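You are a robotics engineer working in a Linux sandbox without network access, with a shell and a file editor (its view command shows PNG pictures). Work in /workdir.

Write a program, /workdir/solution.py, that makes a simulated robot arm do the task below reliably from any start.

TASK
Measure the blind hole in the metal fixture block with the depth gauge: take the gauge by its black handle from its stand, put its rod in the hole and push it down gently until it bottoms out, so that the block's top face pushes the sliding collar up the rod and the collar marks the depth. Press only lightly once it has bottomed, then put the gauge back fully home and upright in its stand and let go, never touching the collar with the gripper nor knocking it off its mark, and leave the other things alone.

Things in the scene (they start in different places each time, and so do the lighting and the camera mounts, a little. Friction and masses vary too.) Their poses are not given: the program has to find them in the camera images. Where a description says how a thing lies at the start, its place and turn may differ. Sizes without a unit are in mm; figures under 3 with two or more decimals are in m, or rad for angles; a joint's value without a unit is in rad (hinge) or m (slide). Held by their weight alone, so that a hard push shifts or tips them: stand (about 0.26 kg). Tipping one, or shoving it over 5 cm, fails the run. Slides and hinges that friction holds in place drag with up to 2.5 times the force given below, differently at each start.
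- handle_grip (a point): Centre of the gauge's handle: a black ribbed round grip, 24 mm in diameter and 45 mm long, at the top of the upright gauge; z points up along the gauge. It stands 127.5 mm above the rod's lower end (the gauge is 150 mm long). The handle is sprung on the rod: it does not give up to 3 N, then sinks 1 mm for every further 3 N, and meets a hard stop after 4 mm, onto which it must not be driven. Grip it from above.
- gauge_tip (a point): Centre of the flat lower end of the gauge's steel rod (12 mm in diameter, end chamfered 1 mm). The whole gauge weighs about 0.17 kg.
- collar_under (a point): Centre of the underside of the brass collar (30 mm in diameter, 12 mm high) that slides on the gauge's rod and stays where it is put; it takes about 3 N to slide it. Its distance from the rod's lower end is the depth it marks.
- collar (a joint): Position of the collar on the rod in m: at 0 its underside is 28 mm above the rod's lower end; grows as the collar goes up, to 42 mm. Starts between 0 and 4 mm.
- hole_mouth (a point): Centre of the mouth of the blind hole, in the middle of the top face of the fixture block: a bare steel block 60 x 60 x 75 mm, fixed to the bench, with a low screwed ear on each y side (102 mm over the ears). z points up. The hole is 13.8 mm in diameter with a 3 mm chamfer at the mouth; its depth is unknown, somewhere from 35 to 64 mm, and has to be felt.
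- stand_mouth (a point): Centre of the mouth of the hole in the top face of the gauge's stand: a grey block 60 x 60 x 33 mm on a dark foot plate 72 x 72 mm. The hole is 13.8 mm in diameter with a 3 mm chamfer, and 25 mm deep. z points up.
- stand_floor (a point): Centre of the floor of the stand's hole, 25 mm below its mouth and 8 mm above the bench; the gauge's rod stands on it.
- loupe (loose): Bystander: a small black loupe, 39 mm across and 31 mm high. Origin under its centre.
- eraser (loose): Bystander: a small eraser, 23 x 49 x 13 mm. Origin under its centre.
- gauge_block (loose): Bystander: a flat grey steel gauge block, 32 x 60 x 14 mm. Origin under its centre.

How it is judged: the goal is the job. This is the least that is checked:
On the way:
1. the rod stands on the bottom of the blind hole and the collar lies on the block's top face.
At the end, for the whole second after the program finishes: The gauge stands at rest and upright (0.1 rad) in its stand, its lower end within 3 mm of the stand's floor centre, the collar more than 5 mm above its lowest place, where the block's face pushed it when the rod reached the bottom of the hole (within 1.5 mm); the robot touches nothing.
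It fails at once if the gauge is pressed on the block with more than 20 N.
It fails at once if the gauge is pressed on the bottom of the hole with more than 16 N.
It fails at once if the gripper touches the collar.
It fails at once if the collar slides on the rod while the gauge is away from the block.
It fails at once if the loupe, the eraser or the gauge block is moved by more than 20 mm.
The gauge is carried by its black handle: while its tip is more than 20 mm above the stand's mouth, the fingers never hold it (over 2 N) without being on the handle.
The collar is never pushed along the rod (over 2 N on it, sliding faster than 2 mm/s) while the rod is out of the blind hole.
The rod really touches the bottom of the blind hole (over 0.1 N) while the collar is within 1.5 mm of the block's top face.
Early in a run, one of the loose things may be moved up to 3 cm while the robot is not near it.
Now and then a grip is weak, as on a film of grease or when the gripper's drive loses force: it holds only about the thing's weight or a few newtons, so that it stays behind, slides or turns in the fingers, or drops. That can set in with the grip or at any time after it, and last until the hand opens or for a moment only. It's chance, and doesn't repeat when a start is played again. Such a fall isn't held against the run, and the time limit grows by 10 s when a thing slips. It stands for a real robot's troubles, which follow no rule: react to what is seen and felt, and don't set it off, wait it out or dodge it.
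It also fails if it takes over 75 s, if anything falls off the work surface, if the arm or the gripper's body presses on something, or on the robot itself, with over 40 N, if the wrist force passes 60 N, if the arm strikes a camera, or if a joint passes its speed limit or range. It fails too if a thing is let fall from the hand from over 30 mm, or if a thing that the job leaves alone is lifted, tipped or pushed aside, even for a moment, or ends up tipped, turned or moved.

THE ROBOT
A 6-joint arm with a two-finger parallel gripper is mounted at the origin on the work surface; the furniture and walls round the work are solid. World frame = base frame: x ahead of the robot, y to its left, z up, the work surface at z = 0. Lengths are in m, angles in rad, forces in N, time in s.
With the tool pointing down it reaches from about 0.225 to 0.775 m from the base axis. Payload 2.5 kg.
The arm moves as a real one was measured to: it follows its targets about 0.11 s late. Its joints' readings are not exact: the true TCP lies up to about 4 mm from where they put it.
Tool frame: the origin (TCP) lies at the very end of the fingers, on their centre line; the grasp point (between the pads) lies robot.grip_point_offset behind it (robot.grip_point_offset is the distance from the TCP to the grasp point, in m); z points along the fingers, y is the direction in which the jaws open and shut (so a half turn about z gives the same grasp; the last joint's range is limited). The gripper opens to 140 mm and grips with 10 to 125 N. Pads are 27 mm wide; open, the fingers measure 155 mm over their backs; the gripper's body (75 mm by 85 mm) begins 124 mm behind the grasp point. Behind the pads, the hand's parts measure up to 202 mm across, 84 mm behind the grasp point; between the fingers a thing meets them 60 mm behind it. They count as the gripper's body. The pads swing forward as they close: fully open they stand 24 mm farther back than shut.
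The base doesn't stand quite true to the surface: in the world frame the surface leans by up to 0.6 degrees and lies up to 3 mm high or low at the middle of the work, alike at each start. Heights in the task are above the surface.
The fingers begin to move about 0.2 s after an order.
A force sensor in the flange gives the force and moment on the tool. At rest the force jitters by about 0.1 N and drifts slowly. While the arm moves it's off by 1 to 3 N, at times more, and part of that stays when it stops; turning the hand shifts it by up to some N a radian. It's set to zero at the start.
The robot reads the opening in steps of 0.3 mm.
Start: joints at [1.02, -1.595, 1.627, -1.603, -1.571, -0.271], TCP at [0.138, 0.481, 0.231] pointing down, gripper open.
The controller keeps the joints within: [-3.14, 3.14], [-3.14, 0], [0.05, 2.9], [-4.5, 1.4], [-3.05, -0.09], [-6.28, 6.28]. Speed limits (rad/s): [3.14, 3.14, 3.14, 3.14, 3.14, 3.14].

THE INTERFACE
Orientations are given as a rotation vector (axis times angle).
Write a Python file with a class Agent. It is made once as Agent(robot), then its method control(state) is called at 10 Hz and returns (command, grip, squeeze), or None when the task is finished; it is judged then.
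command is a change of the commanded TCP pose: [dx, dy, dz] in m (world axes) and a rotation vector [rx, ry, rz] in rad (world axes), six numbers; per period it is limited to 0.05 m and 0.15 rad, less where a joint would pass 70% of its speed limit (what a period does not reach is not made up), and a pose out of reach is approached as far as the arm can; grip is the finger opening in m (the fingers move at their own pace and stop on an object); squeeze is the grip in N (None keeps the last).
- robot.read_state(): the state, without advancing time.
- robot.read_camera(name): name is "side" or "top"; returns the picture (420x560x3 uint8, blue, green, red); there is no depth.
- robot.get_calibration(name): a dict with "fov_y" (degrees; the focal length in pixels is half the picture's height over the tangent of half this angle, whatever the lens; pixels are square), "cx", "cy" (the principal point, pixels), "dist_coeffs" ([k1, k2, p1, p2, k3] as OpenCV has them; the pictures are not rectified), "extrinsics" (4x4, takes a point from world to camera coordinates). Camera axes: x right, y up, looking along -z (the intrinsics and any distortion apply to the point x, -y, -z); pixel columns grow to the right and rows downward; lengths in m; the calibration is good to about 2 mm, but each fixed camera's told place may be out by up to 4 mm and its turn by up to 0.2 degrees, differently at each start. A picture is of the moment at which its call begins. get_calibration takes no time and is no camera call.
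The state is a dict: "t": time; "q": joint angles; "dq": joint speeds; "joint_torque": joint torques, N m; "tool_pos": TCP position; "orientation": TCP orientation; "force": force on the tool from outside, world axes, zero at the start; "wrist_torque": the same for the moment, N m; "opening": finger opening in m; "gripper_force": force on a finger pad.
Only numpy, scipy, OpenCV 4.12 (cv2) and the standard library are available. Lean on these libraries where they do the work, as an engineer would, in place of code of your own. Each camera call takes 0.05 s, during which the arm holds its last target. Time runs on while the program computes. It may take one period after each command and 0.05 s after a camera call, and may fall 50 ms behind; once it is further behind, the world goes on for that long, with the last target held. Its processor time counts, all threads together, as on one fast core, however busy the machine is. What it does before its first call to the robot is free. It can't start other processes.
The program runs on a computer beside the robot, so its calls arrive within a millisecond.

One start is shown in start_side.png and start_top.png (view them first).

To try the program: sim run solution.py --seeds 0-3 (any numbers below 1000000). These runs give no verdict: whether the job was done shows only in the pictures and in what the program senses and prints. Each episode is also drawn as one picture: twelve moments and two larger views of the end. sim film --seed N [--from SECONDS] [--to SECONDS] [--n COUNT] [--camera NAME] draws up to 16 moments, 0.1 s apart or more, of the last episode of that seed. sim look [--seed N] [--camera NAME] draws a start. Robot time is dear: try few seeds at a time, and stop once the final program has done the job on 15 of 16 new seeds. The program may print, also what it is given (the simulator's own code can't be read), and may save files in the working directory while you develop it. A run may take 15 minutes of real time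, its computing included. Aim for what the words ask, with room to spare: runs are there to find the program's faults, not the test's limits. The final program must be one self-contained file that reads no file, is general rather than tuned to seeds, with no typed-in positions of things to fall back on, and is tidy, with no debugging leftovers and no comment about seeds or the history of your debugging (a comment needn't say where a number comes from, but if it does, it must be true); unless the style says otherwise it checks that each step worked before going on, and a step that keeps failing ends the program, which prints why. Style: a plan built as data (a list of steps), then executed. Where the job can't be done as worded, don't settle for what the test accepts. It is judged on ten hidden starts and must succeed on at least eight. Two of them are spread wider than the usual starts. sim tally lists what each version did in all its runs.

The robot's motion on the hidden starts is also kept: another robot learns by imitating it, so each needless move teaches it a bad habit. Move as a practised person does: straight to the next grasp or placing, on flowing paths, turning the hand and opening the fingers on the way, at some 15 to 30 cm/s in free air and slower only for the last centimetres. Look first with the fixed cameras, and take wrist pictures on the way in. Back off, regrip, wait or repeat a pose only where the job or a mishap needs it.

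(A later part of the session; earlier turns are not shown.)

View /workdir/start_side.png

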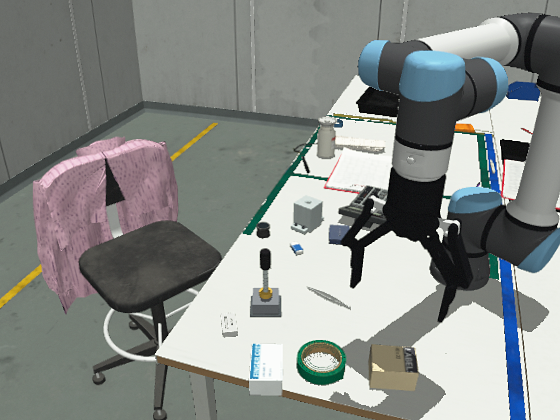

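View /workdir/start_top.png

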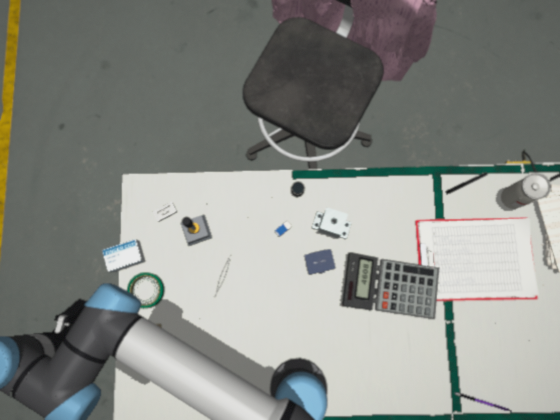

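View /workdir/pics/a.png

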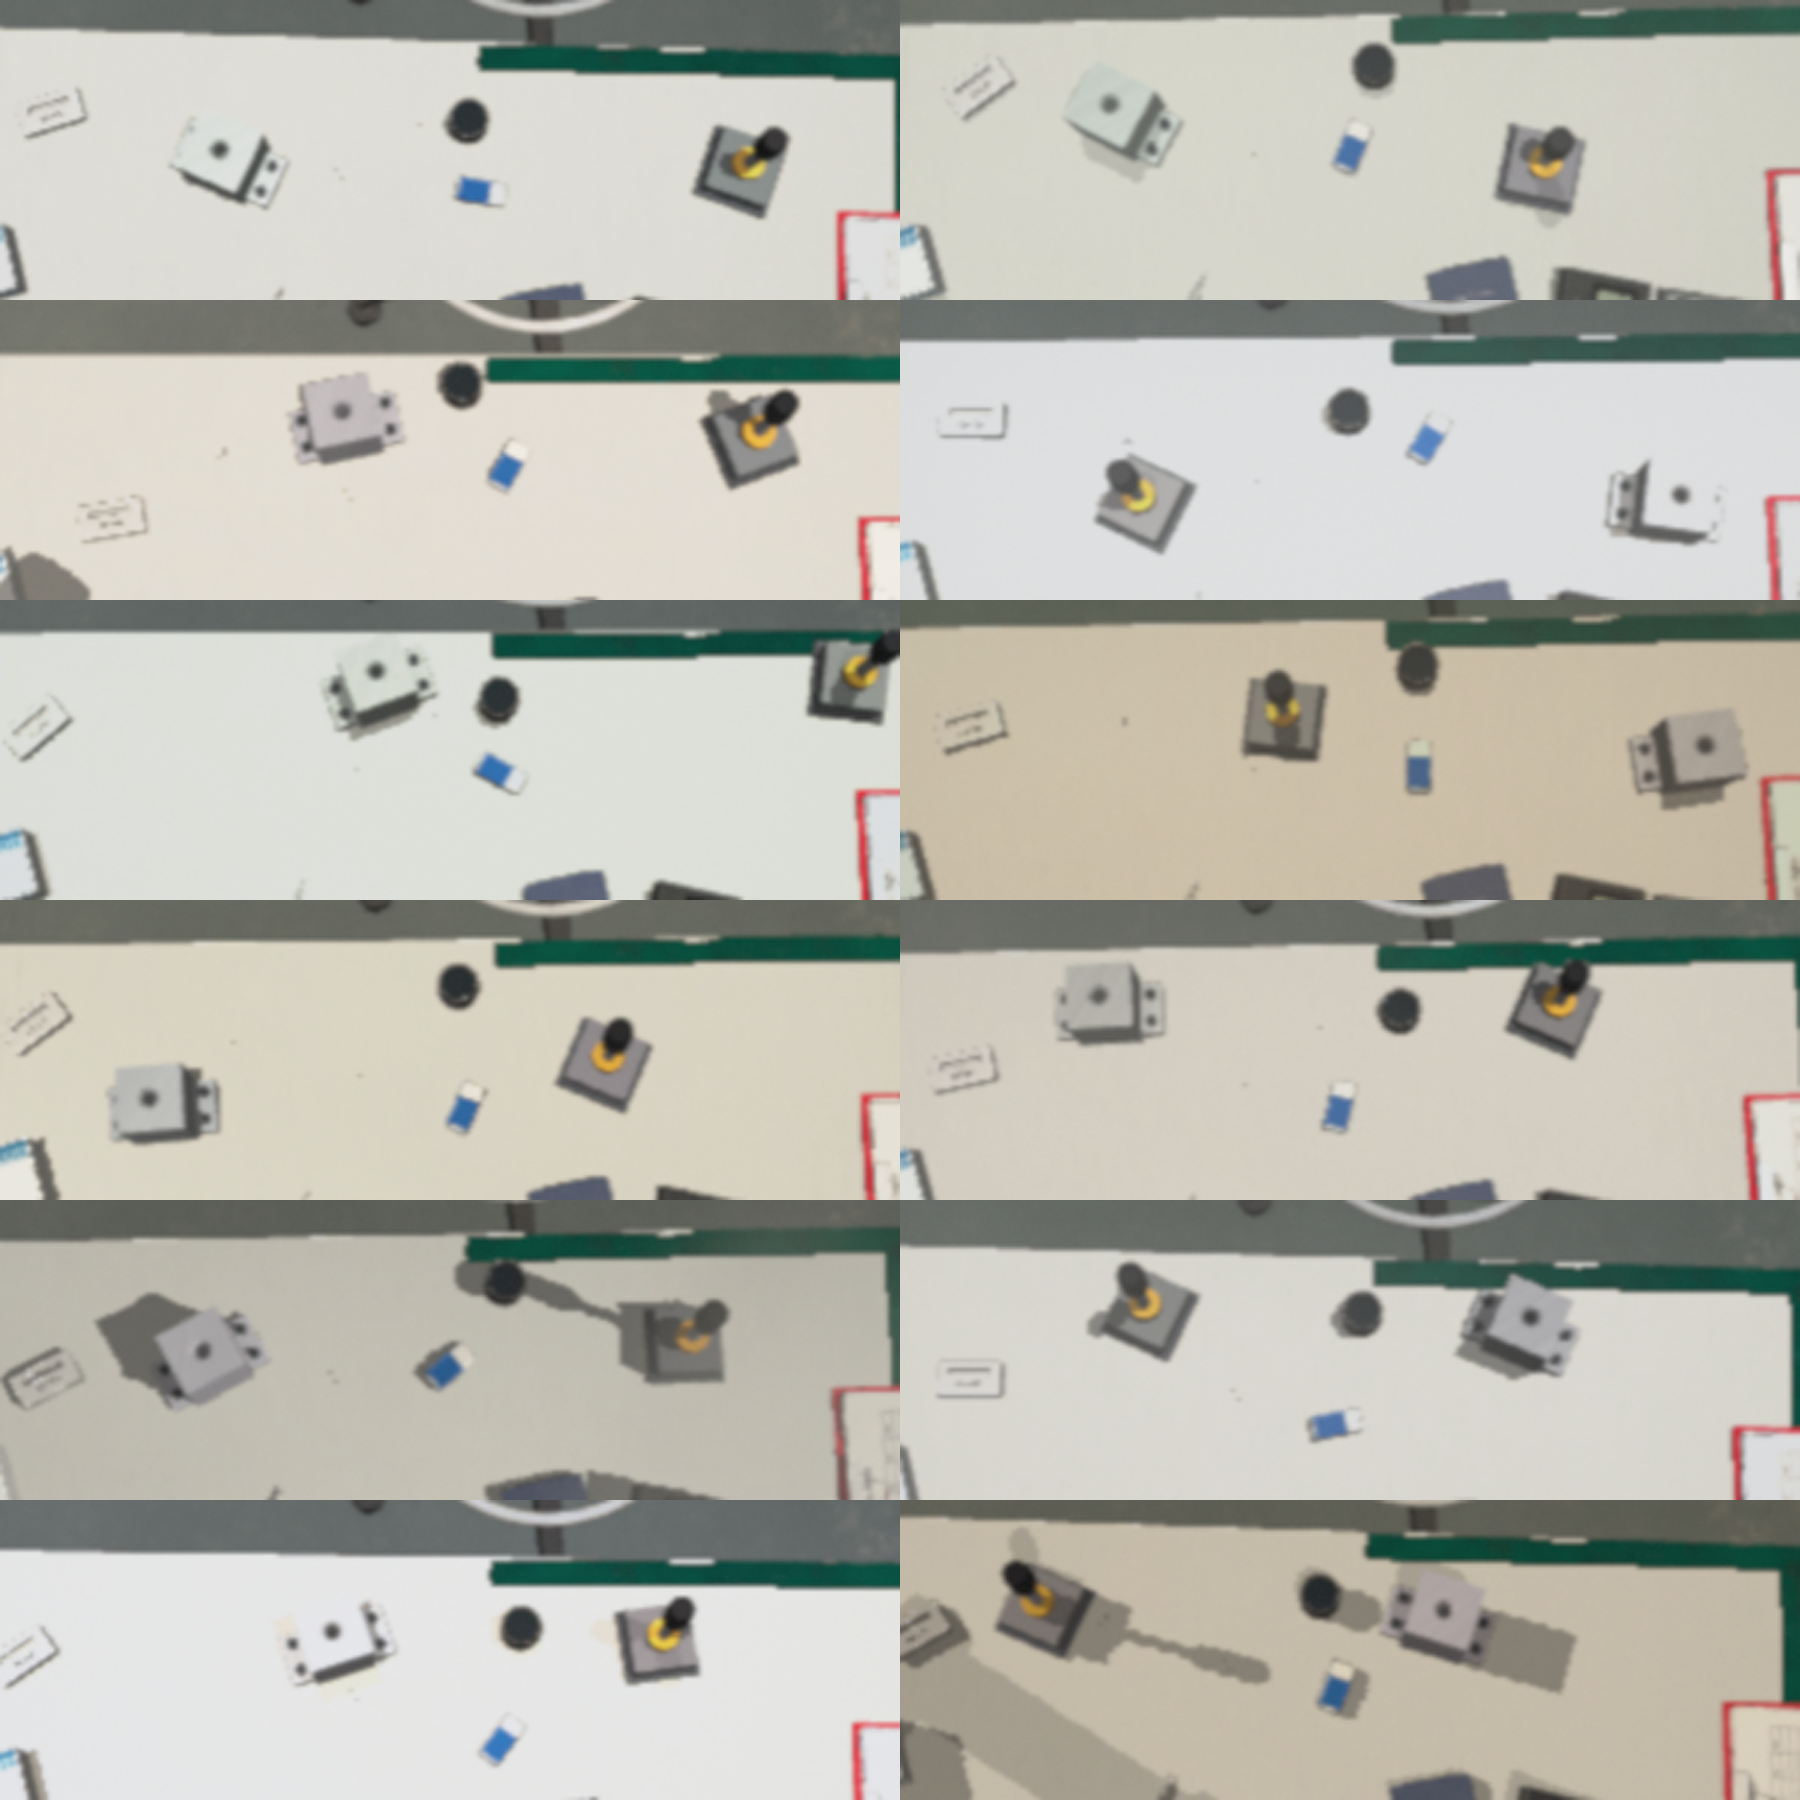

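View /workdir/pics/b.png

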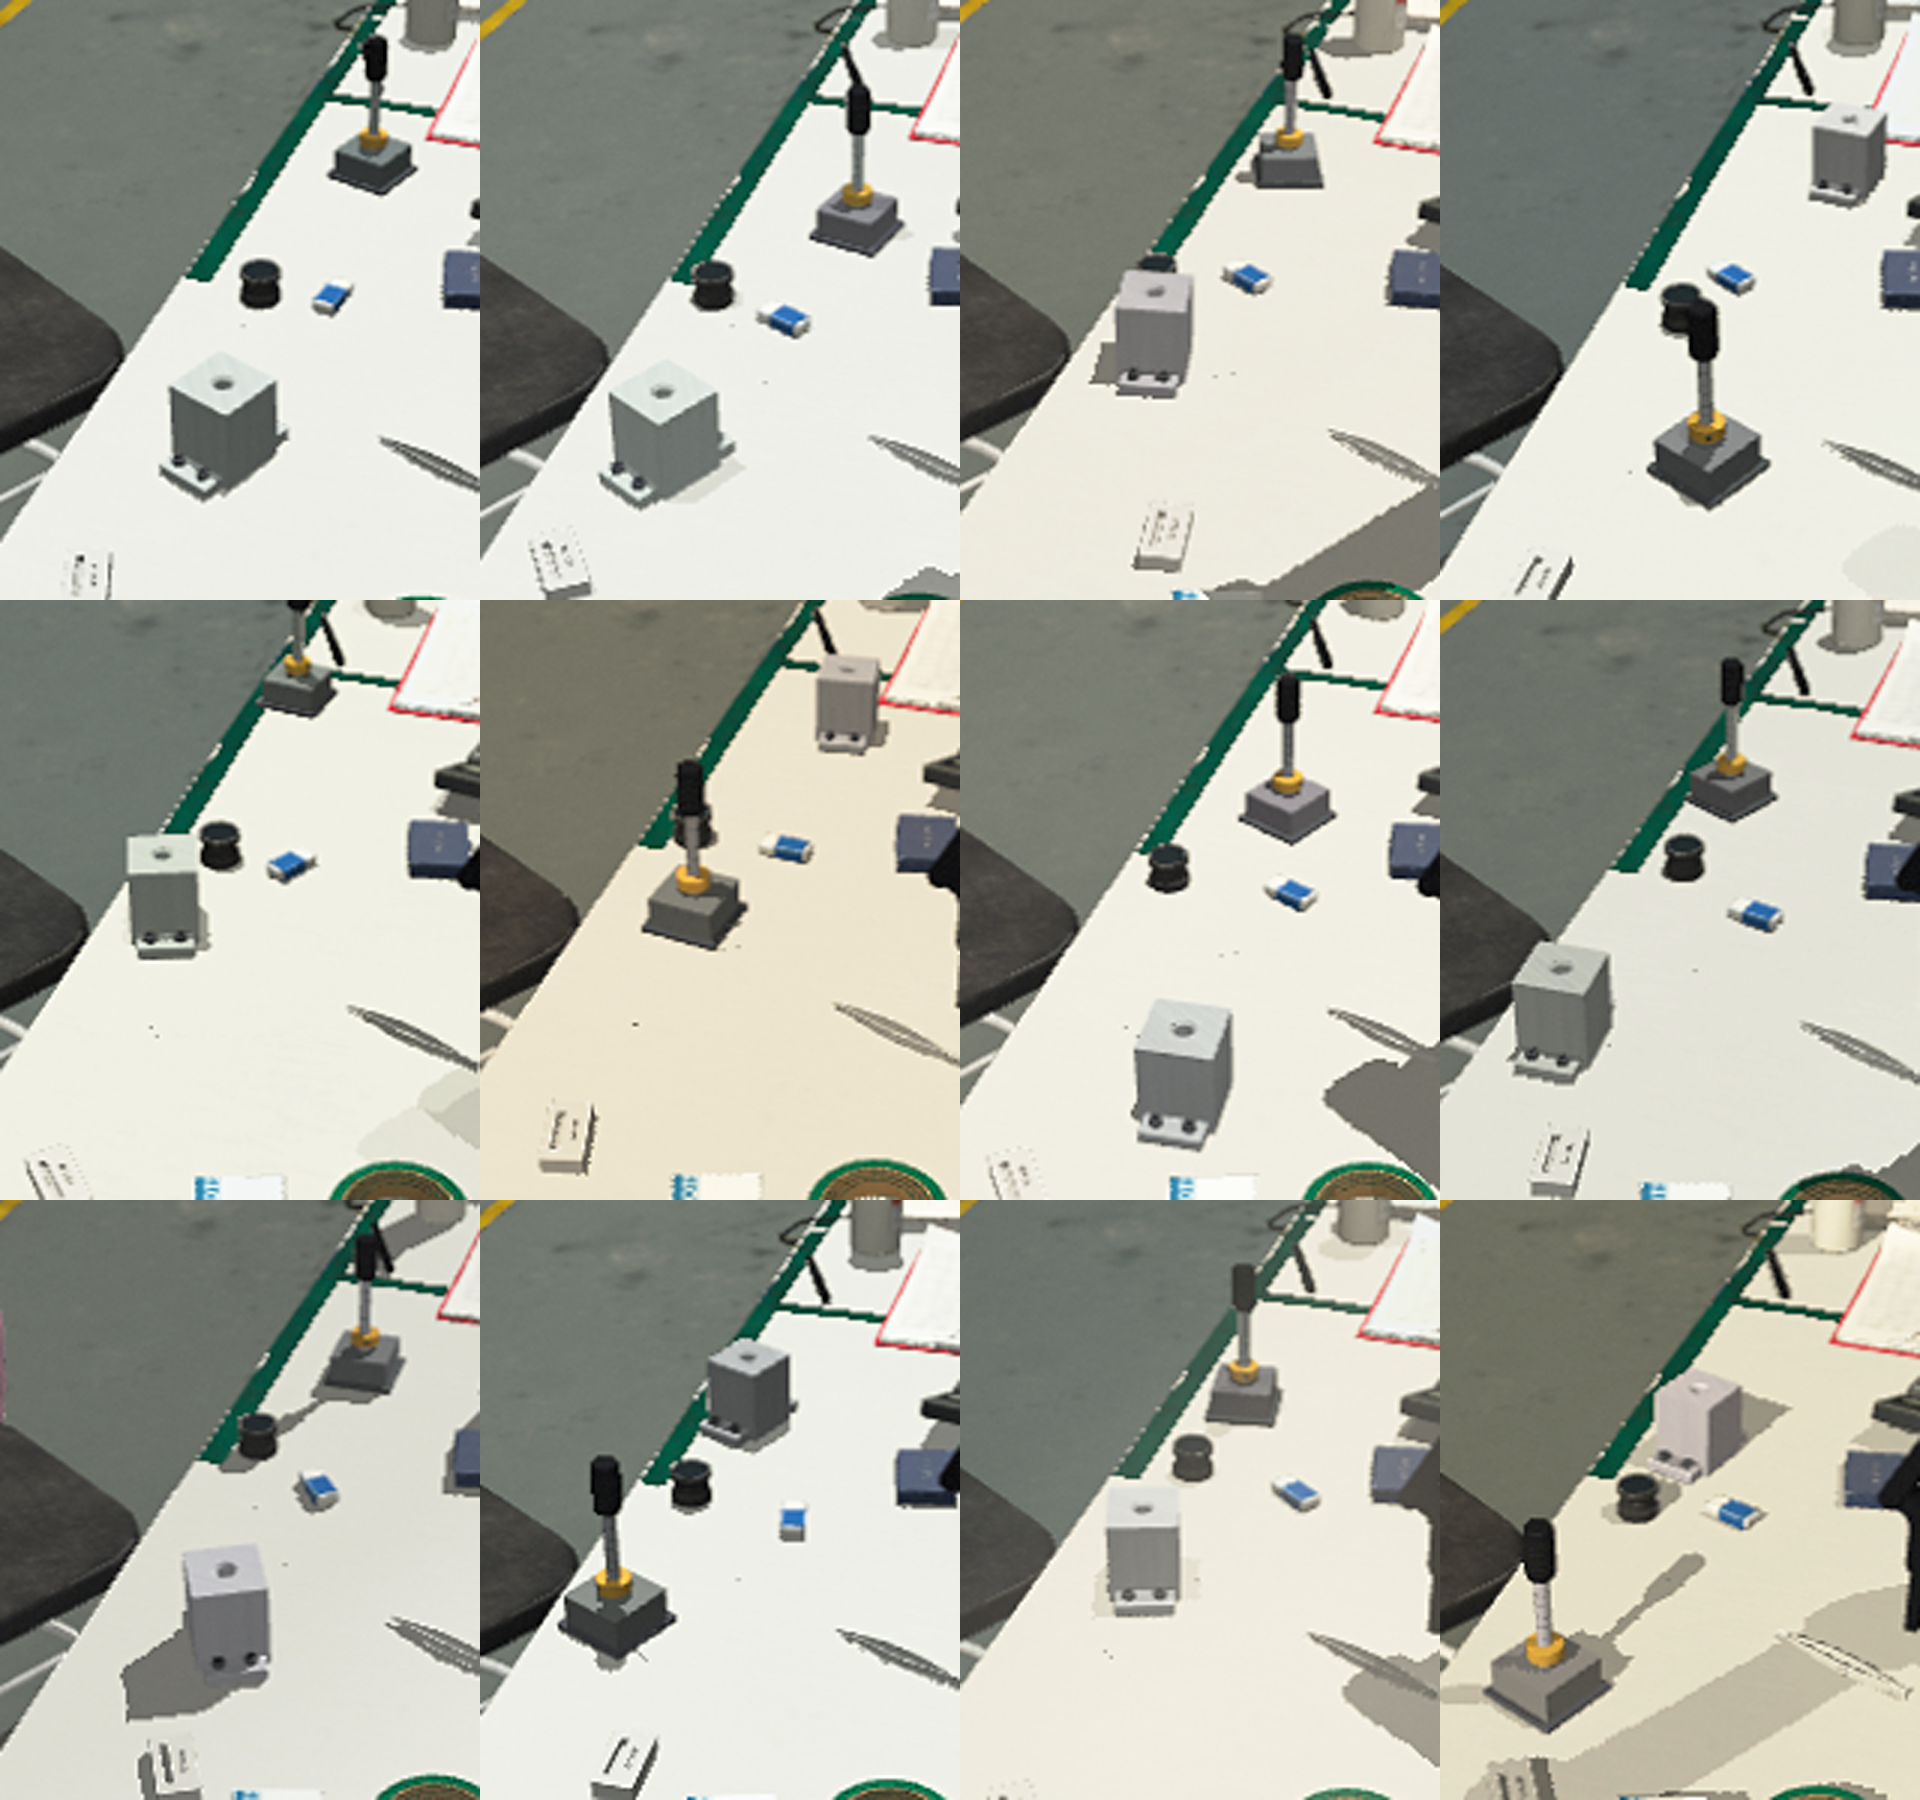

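```bash
cd /workdir; cat > vis.py <<'E'
import cv2
import numpy as np
from scipy import ndimage
from scipy.spatial.transform import Rotation

cv2.setNumThreads(1)
UP = np.array([0.0, 0.0, 1.0])

# ---------------------------------------------------------------- the things (m)
BLOCK_TOP = 0.075
STAND_TOP = 0.033
STAND_FLOOR = 0.008
ROD_RADIUS = 0.006
HANDLE_BOTTOM, HANDLE_CENTRE, HANDLE_TOP = 0.105, 0.1275, 0.150
COLLAR_START, COLLAR_HEIGHT = 0.030, 0.012
REACH = (0.225, 0.775)


# ---------------------------------------------------------------- vision
class Camera:
    """A fixed camera: projection, back-projection and pictures."""

    def __init__(self, robot, name, blur):
        cal = robot.get_calibration(name)
        self.robot, self.name, self.blur = robot, name, blur
        self.focal = 210 / np.tan(np.radians(cal["fov_y"]) / 2)
        self.K = np.array([[self.focal, 0, cal["cx"]], [0, self.focal, cal["cy"]], [0, 0, 1]])
        self.dist = np.asarray(cal["dist_coeffs"], float)
        pose = np.diag([1.0, -1.0, -1.0]) @ np.asarray(cal["extrinsics"])[:3]
        self.R, self.t = pose[:, :3], pose[:, 3].copy()
        self.rvec = cv2.Rodrigues(self.R)[0]
        self.centre = -self.R.T @ self.t

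    def picture(self):
        return self.robot.read_camera(self.name).astype(np.float32)

    def project(self, points):
        points = np.asarray(points, float)
        pixels = cv2.projectPoints(points.reshape(-1, 3), self.rvec, self.t, self.K, self.dist)[0]
        return pixels.reshape(points.shape[:-1] + (2,))

    def ray(self, pixel):
        x, y = cv2.undistortPoints(np.array([[pixel]], float), self.K, self.dist).ravel()
        return self.R.T @ [x, y, 1.0]

    def at_height(self, pixel, z):
        ray = self.ray(pixel)
        return self.centre + ray * (z - self.centre[2]) / ray[2]

    def pixel_size(self, point):
        return (self.R @ point + self.t)[2] / self.focal

    def level_axes(self, point):
        """Level unit vectors at a point: across the line of sight, and along it."""
        along = (point - self.centre) * [1, 1, 0]
        along /= np.linalg.norm(along)
        return np.cross(along, UP), along


def box(half_x, half_y, z0, z1, y=0.0):
    corners = np.array([[1, 1], [-1, 1], [-1, -1], [1, -1]]) * [half_x, half_y] + [0, y]
    return corners, z0, z1


def cylinder(radius, z0, z1, x=0.0, y=0.0):
    angles = np.linspace(0, 2 * np.pi, 16, endpoint=False)
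    return radius * np.c_[np.cos(angles), np.sin(angles)] + [x, y], z0, z1


def block_shape(eye):
    """The fixture block as prisms, back to front as seen from `eye` in its own frame."""
    behind, before = [], []
    for side in (-1, 1):
        ear = [box(0.025, 0.0105, 0, 0.010, side * 0.0405)]
        ear += [cylinder(0.005, 0.010, 0.016, x, side * 0.041) for x in (-0.013, 0.013)]
        (before if side * eye[1] > 0.03 else behind).extend(ear)
    body = [box(0.03, 0.03, 0, BLOCK_TOP), cylinder(0.0099, BLOCK_TOP, BLOCK_TOP),
            cylinder(0.0069, BLOCK_TOP - 0.002, BLOCK_TOP - 0.002)]
    return behind + body + before


def gauge_shape(floor, collar, hidden=0.0):
    """The gauge with its tip at height `floor` and its lowest `hidden` metres in a hole."""
    top = collar + COLLAR_HEIGHT
    return [cylinder(ROD_RADIUS, floor + hidden, floor + collar),
            cylinder(0.015, floor + collar, floor + top),
            cylinder(ROD_RADIUS, floor + top, floor + HANDLE_BOTTOM),
            cylinder(0.012, floor + HANDLE_BOTTOM, floor + HANDLE_TOP)]


def stand_shape(eye):
    """The stand with the gauge in it."""
    return ([box(0.036, 0.036, 0, 0.004), box(0.03, 0.03, 0.004, STAND_TOP)]
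            + gauge_shape(STAND_FLOOR, COLLAR_START, STAND_TOP - STAND_FLOOR))


class ShapeFit:
    """Fits a shape's place and turn on the bench to one picture by drawing it.

    Every visible face gets the flat colour that explains the picture best, and
    the background is continued inwards from just outside the outline.
    """
    FINE = 4

    def __init__(self, camera, picture, shape, pose):
        self.camera, self.shape = camera, shape
        self.pose = np.array(pose, float)
        pixels = np.vstack([face for _, face in self.faces(self.pose)])
        self.corner = np.floor(pixels.min(0)).astype(int) - 9
        self.size = np.ceil(pixels.max(0)).astype(int) + 10 - self.corner
        w, h = (int(n) for n in self.size)
        self.patch = cv2.getRectSubPix(picture, (w, h), tuple(self.corner + (self.size - 1) / 2))
        self.cell = np.arange(h * w).reshape(h, w).repeat(self.FINE, 0).repeat(self.FINE, 1)

    def faces(self, pose):
        """The visible faces, back to front, as (label, outline in pixels)."""
        origin = np.array([pose[0], pose[1], 0.0])
        turn = Rotation.from_rotvec(UP * pose[2]).as_matrix()
        eye = turn.T @ (self.camera.centre - origin)
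        prisms = self.shape(eye)
        points = np.vstack([np.c_[ring, np.full(len(ring), z)] for ring, *ends in prisms for z in ends])
        pixels = self.camera.project(points @ turn.T + origin)
        faces, label = [], 1
        for ring, z0, z1 in prisms:
            n = len(ring)
            low, high, pixels = pixels[:n], pixels[n:2 * n], pixels[2 * n:]
            if n == 4:
                for i in range(4):
                    edge, sight = ring[i] - ring[i - 1], eye[:2] - ring[i]
                    if edge[1] * sight[0] > edge[0] * sight[1]:
                        faces.append((label + 1 + i, np.array([low[i - 1], low[i], high[i], high[i - 1]])))
            elif z1 > z0:
                faces.append((label + 1, cv2.convexHull(np.vstack([low, high]).astype(np.float32))[:, 0]))
            faces.append((label, high))
            label += 5
        return faces

    def cover(self, pose, labels=None):
        """The share of each pixel that each face covers; channel 0 is the background."""
        faces = self.faces(pose)
        labels = labels or [0] + sorted({label for label, _ in faces})
        canvas = np.zeros(self.cell.shape, np.uint8)
        for label, outline in faces:
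            if label in labels:
                fine = (outline - self.corner + 0.5) * self.FINE - 0.5
                cv2.fillConvexPoly(canvas, np.round(fine * 16).astype(np.int32), labels.index(label), shift=4)
        (w, h), n = self.size, len(labels)
        counts = np.bincount((self.cell * n + canvas).ravel(), minlength=h * w * n)
        shares = counts.reshape(h, w, n).astype(np.float32) / self.FINE ** 2
        return cv2.GaussianBlur(shares, (5, 5), self.camera.blur), labels

    def explain(self, cover, patch):
        """Returns the face colours, the background, the pixels that count and their residuals."""
        outside = (cover[..., 0] > 0.97).astype(np.float32)
        spread = cv2.GaussianBlur(np.dstack([patch * outside[..., None], outside]), (9, 9), 1.3)
        back = spread[..., :3] / (spread[..., 3:] + 1e-9)
        used = cv2.dilate(1 - outside, np.ones((3, 3), np.uint8)) > 0
        shares = cover[used]
        target = patch[used] - shares[:, :1] * back[used]
        faces = shares[:, 1:]
        colours = np.linalg.solve(faces.T @ faces + 1e-3 * np.eye(faces.shape[1]), faces.T @ target)
        return colours, back, used, target - faces @ colours

    def misfit(self, pose):
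        """The share of the picture's contrast that the shape, put at `pose`, leaves unexplained."""
        _, _, used, residual = self.explain(self.cover(pose)[0], self.patch)
        seen = self.patch[used]
        return np.abs(residual).mean() / (np.abs(seen - np.median(seen, 0)).mean() + 1)

    def choose_turn(self, turns):
        self.pose[2] = min(turns, key=lambda turn: self.misfit([*self.pose[:2], turn]))
        return self

    def choose_shift(self, span=4):
        """Moves the shape by the whole number of pixels that suits the picture best."""
        cover = self.cover(self.pose)[0]
        rows, cols = np.nonzero(ndimage.binary_dilation(cover[..., 0] < 0.97, iterations=2))
        basis = np.linalg.qr(cover[rows, cols])[0]
        shifts = [(u, v) for u in range(-span, span + 1) for v in range(-span, span + 1)]
        grey = self.patch.mean(2)
        seen = np.stack([grey[rows + v, cols + u] for u, v in shifts], 1)
        best = shifts[np.abs(seen - basis @ (basis.T @ seen)).sum(0).argmin()]
        pixel = self.camera.project([*self.pose[:2], STAND_TOP]) + best
        self.pose[:2] = self.camera.at_height(pixel, STAND_TOP)[:2]
        return self

    def refine(self, rounds=6):
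        """Robust Gauss-Newton steps on x, y and turn."""
        steps = np.diag([0.001, 0.001, 0.03])
        for _ in range(rounds):
            cover, labels = self.cover(self.pose)
            colours, back, used, residual = self.explain(cover, self.patch)
            weight = 1 / np.sqrt(1 + (residual ** 2).mean(1, keepdims=True) / 15 ** 2)
            basis = np.linalg.qr(cover[used][:, 1:] * weight)[0]
            columns = []
            for step in steps:
                change = (self.cover(self.pose + step, labels)[0] - self.cover(self.pose - step, labels)[0])[used] / 2
                column = (change[:, 1:] @ colours + change[:, :1] * back[used]) * weight
                columns.append((column - basis @ (basis.T @ column)).ravel())
            move = np.linalg.lstsq(np.transpose(columns), (residual * weight).ravel(), rcond=None)[0]
            self.pose += steps @ np.clip(1.5 * move, -3, 3)
            if np.abs(move).max() < 0.08:
                break
        return self


def brass(picture):
    """How brass-coloured each pixel is, from 0 to 1."""
    blue, green, red = np.moveaxis(picture, 2, 0)
    yellow = (np.minimum(red, 1.35 * green) - blue) / (red + 25)
    return np.clip((yellow - 0.22) / 0.2, 0, 1) * (red > 0.93 * green)


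def in_reach(point):
    return REACH[0] < np.hypot(*point[:2]) < REACH[1]


def collar_candidates(camera, picture, z):
    """Places at height z where a brass patch of about the collar's size is seen."""
    count, _, stats, centres = cv2.connectedComponentsWithStats((brass(picture) > 0.5).astype(np.uint8))
    found = []
    for (_, _, w, h, area), pixel in zip(stats[1:], centres[1:]):
        point = camera.at_height(pixel, z)
        size = camera.pixel_size(point)
        if in_reach(point) and area * size ** 2 > 6e-5 and max(w, h) * size < 0.05:
            found.append((-area, tuple(point)))
    return [np.array(point) for _, point in sorted(found)[:4]]


def hole_candidates(camera, picture):
    """Places at the block's height with a dark dot in a plain surround, best first."""
    grey = picture.mean(2)
    size = camera.pixel_size(np.array([0.5, 0.0, BLOCK_TOP]))
    radius = np.hypot(*np.mgrid[-12:13, -12:13]) * size
    dot, ring = (m.astype(np.float32) / m.sum() for m in (radius < 0.006, (radius > 0.013) & (radius < 0.024)))
    around = cv2.filter2D(grey, -1, ring)
    rough = np.sqrt(np.maximum(cv2.filter2D(grey ** 2, -1, ring) - around ** 2, 0))
    score = (around - cv2.filter2D(grey, -1, dot)) / (rough + 4)
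    rows, cols = np.nonzero((score == cv2.dilate(score, np.ones((9, 9), np.uint8))) & (score > 1.5))
    order = np.argsort(-score[rows, cols])
    points = [camera.at_height((cols[i], rows[i]), BLOCK_TOP) for i in order]
    return [point for point in points if in_reach(point)][:3]
E
cat > tv.py <<'E'
from vis import *
import pickle,time,sys
class R:
    def __init__(s,d): s.d=d
    def get_calibration(s,n): return s.d[n][0]
    def read_camera(s,n): return s.d[n][1][0]
def tile(f):
    cover,_=f.cover(f.pose); c,back,used,res=f.explain(cover,f.patch)
    syn=f.patch.copy(); syn[used]-=res
    o=np.zeros((100,140,3),np.uint8)
    for k,im in enumerate((f.patch,syn)):
        im=np.clip(im,0,255)[:100,:70]; o[:im.shape[0],70*k:70*k+im.shape[1]]=im
    return o
rows=[];dd=[]
for i in range(24):
    r=R(pickle.load(open(f'data/s{i}.pkl','rb')))
    top,side=Camera(r,'top',0.9),Camera(r,'side',0.5)
    pt,ps=top.picture(),side.picture()
    t0=time.process_time()
    out=[];tl=[]
    for shape,c,turns in((stand_shape,collar_candidates(top,pt,0.048),np.radians(np.arange(-45,45,15))),(block_shape,hole_candidates(top,pt),np.radians(np.arange(-90,90,15)))):
        fs=[ShapeFit(top,pt,shape,[*p[:2],0]).choose_turn(turns) for p in c]
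        m=[f.misfit(f.pose) for f in fs]
        f=fs[np.argmin(m)]; p0=f.pose.copy(); f.refine()
        g=ShapeFit(side,ps,shape,f.pose).choose_shift().refine()
        out.append((f.pose,g.pose)); tl+=[tile(f),tile(g)]
        print(i,np.round(m,2),np.round(f.pose*[1e3,1e3,57.3],1),'init',np.round((p0-f.pose)*[1e3,1e3,57.3],1),'side',np.round((g.pose-f.pose)*[1e3,1e3,57.3],1),'%.2f %.2f'%(f.misfit(f.pose),g.misfit(g.pose)))
    dd.append([(o[1]-o[0])*1e3 for o in out])
    if i<2:print('time',time.process_time()-t0)
    rows.append(np.hstack(tl))
dd=np.array(dd);print(dd.mean(0),dd.std(0),(dd[:,0]-dd[:,1]).std(0))
cv2.imwrite('pics/a.png',cv2.resize(np.vstack(rows[:6]),None,fx=3,fy=3,interpolation=cv2.INTER_NEAREST))
E
OMP_NUM_THREADS=1 python tv.py
```

View /workdir/pics/a.png

```text
0 [0.26] [529.1 177.6 -27.8] init [-1.8  0.5 -2.2] side [-6.3 11.8 -0.1] 0.20 0.22
0 [0.23 0.54 0.64] [ 542.1 -144.6   13. ] init [-1.1  0.7  2. ] side [-7.7 14.5  1. ] 0.17 0.24
time 0.6955608209999999
1 [0.28] [ 477.5 -136.1   25.8] init [-1.7  0.7  4.2] side [ 2.3 -7.2 -1.5] 0.21 0.26
1 [0.25 0.56 0.36] [492.2 324.9  -5.6] init [1.1 0.5 5.6] side [ 1.6 -2.9  1.5] 0.10 0.15
time 0.5105084259999999
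2 [0.31] [493.8 259.6 -23.4] init [-0.6 -0.6 -6.6] side [-0.8 11.3  0.2] 0.22 0.24
2 [0.2  0.4  0.61] [518.  -87.2  65.2] init [-0.5 -0.6 -5.2] side [-0.8 13.8 -0.8] 0.16 0.27
3 [0.36] [ 474.6 -107.1    4.9] init [-4.1  1.6 -4.9] side [ 1.6 -4.5  1.1] 0.11 0.20
3 [0.28 0.53 0.67] [473.8 269.2  70.4] init [-1.4  0.4  4.6] side [0.2 2.1 0.6] 0.17 0.18
4 [0.26] [484.2 133.3 -24.1] init [-2.2 -0.5 -5.9] side [5.3 5.3 0.1] 0.11 0.19
4 [0.25 0.58 0.65] [ 460.6 -280.8  -18.8] init [-1.   0.8  3.8] side [5.4 5.1 0.4] 0.11 0.17
5 [0.25] [ 432.2 -227.   -12.4] init [-1.   0.8 -2.6] side [2.3 1.1 1.1] 0.21 0.22
5 [0.23 0.56 0.62] [485.9 220.9 -26.5] init [-0.2 -0.4 -3.5] side [0.4 3.1 1.3] 0.16 0.13
6 [0.37] [447.4 272.5  -6.8] init [-1.3 -3.2 -8.2] side [-0.5  7.8  0. ] 0.18 0.21
6 [0.29 0.63 0.56] [480.5 -92.1  80.4] init [-0.5  1.1 -5.4] side [-1.7  3.6  1.8] 0.20 0.19
7 [0.22] [485.6 -95.5 -15.6] init [-2.4  0.8  0.6] side [0.1 0.1 0.6] 0.13 0.20
7 [0.21 0.56 0.58] [508.3 306.5  18.4] init [ 0.6 -0.6 -3.4] side [-1.2  3.2  0.8] 0.14 0.12
8 [0.3] [418.8 247.2  16.5] init [-2.2 -1.1 -1.5] side [ 1.4 -4.5 -0. ] 0.21 0.19
8 [0.37 0.51 0.64] [ 457.4 -223.1   -6.9] init [-1.5 -0.2  6.9] side [-0.8  0.2  2.7] 0.17 0.37
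9 [0.23] [ 506.5 -125.4   15.8] init [-0.8  1.  -0.8] side [-4.8 17.1  0.1] 0.21 0.23
9 [0.25 0.45 0.48] [518.7 198.2 -66.7] init [1.4 1.3 6.7] side [-7.9 14.3  0.4] 0.14 0.24
10 [0.31] [468.2 202.2 -20.1] init [-2.7 -2.7  5.1] side [-1.5  9.8  0. ] 0.12 0.25
10 [0.2  0.52 0.57] [ 437.3 -205.4  -71. ] init [-0.2 -1.  -4. ] side [-4.8 27.6 -2.6] 0.16 0.32
11 [0.19] [527.1 130.5 -27.9] init [-1.  -0.1 -2.1] side [14.8  2.7  0.4] 0.17 0.24
11 [0.23 0.62 0.61] [ 530.8 -216.5   69.5] init [-0.1  1.9  5.5] side [14.6 -1.3  0.7] 0.16 0.29
12 [0.24] [ 477.1 -248.3  -18.7] init [-1.   1.2  3.7] side [3.3 2.1 1.3] 0.17 0.21
12 [0.4  0.56 0.37] [171.7 360.2  51.7] init [-1.2 -1.   8.3] side [-6.3 15.5 -2.3] 0.36 0.72
13 [0.34] [ 449.2 -134.   -13.8] init [-3.8  1.1 -1.3] side [-3.9 -0.7  1.4] 0.18 0.22
13 [0.21 0.55 0.66] [505.  254.8  61.2] init [ 0.5  0.9 -1.2] side [-5.8  1.9  0. ] 0.18 0.15
14 [0.35] [ 514.1 -241.1   20.8] init [-3.1  1.  -5.8] side [ 2.2  4.4 -0.4] 0.27 0.28
14 [0.3  0.54 0.51] [524.4 135.2 -77.2] init [-1.6 -0.9  2.2] side [-1.2 18.3  0.9] 0.19 0.38
15 [0.31] [438.4 232.8 -26.1] init [-2.  -2.4 -3.9] side [-2.3  4.9 -0.1] 0.17 0.22
15 [0.3  0.27 0.58] [166.5 359.7  46.8] init [ 0.6 -2.2 -1.8] side [ 4.3 -9.7 -4.1] 0.26 0.44
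16 [0.3] [ 544.8 -344.8   -8.5] init [-1.8  1.9 -6.5] side [ 17.4 -17.1   5.1] 0.20 0.63
16 [0.27 0.52 0.51] [539.6 104.4 -69.7] init [ 0.8 -0.  -5.3] side [3.7 1.7 1.3] 0.21 0.24
17 [0.34] [499.7  97.4  -7.6] init [-2.1  0.2 -7.4] side [ 3.4 -3.8  1.2] 0.19 0.23
17 [0.25 0.59 0.65] [ 456.9 -275.1    7. ] init [-0.4  0.5 -7. ] side [  4.6 -12.2   0.8] 0.10 0.18
18 [0.28] [472.5 -97.1 -23.9] init [-2.5  1.5 -6.1] side [0.3 0.  0.8] 0.11 0.22
18 [0.22 0.52 0.4 ] [433.  318.7 -85.9] init [-1.1  0.9 -4.1] side [-1.7  4.1  2. ] 0.15 0.19
19 [0.31] [ 529.8 -161.5  -25.3] init [-3.4  0.3 -4.7] side [ 15.9 -11.8  -3.6] 0.20 0.59
19 [0.22 0.53 0.46] [536.5 261.8   2. ] init [ 0.2 -0.9 -2. ] side [2.1 0.3 1.2] 0.17 0.18
20 [0.41 0.53] [ 486.3 -208.3    0.9] init [-7.5 -0.2 -0.9] side [ 6.9 -4.   0. ] 0.29 0.25
20 [0.19 0.49 0.52] [474.5 237.1 -62.6] init [-0.3 -0.7  2.6] side [ 6.6  3.4 -0.6] 0.19 0.14
21 [0.34] [541.3 217.2 -23.1] init [-2.8 -3.1  8.1] side [-10.9   3.2   0.1] 0.20 0.26
21 [0.27 0.63 0.49] [ 531.1 -138.7   68.6] init [ 1.7 -1.   6.4] side [-9.6  3.3  0.9] 0.20 0.24
22 [0.25] [ 514.1 -161.9    8.5] init [-1.5  1.1  6.5] side [-0.5  5.2  1.9] 0.16 0.22
22 [0.3  0.64 0.64] [509.  143.6  19.8] init [ 0.2  0.5 -4.8] side [-2.1  3.8 -0.3] 0.25 0.15
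23 [0.31] [512.1 299.7 -22.2] init [-1.6 -0.7  7.2] side [-2.9  7.1  0.3] 0.20 0.25
23 [0.2  0.43 0.6 ] [508.  -72.9  73.9] init [0.8 0.2 1.1] side [-2.2  9.2 -0.2] 0.16 0.42
[[ 1.79123919  1.67502877  7.23625734]
 [-0.43267786  5.12675127  5.17318827]] [[ 6.54292733  7.57385363 25.1780861 ]
 [ 5.29121831  8.58311938 26.06878822]] [ 4.37036197  7.70144189 36.79886595]
```

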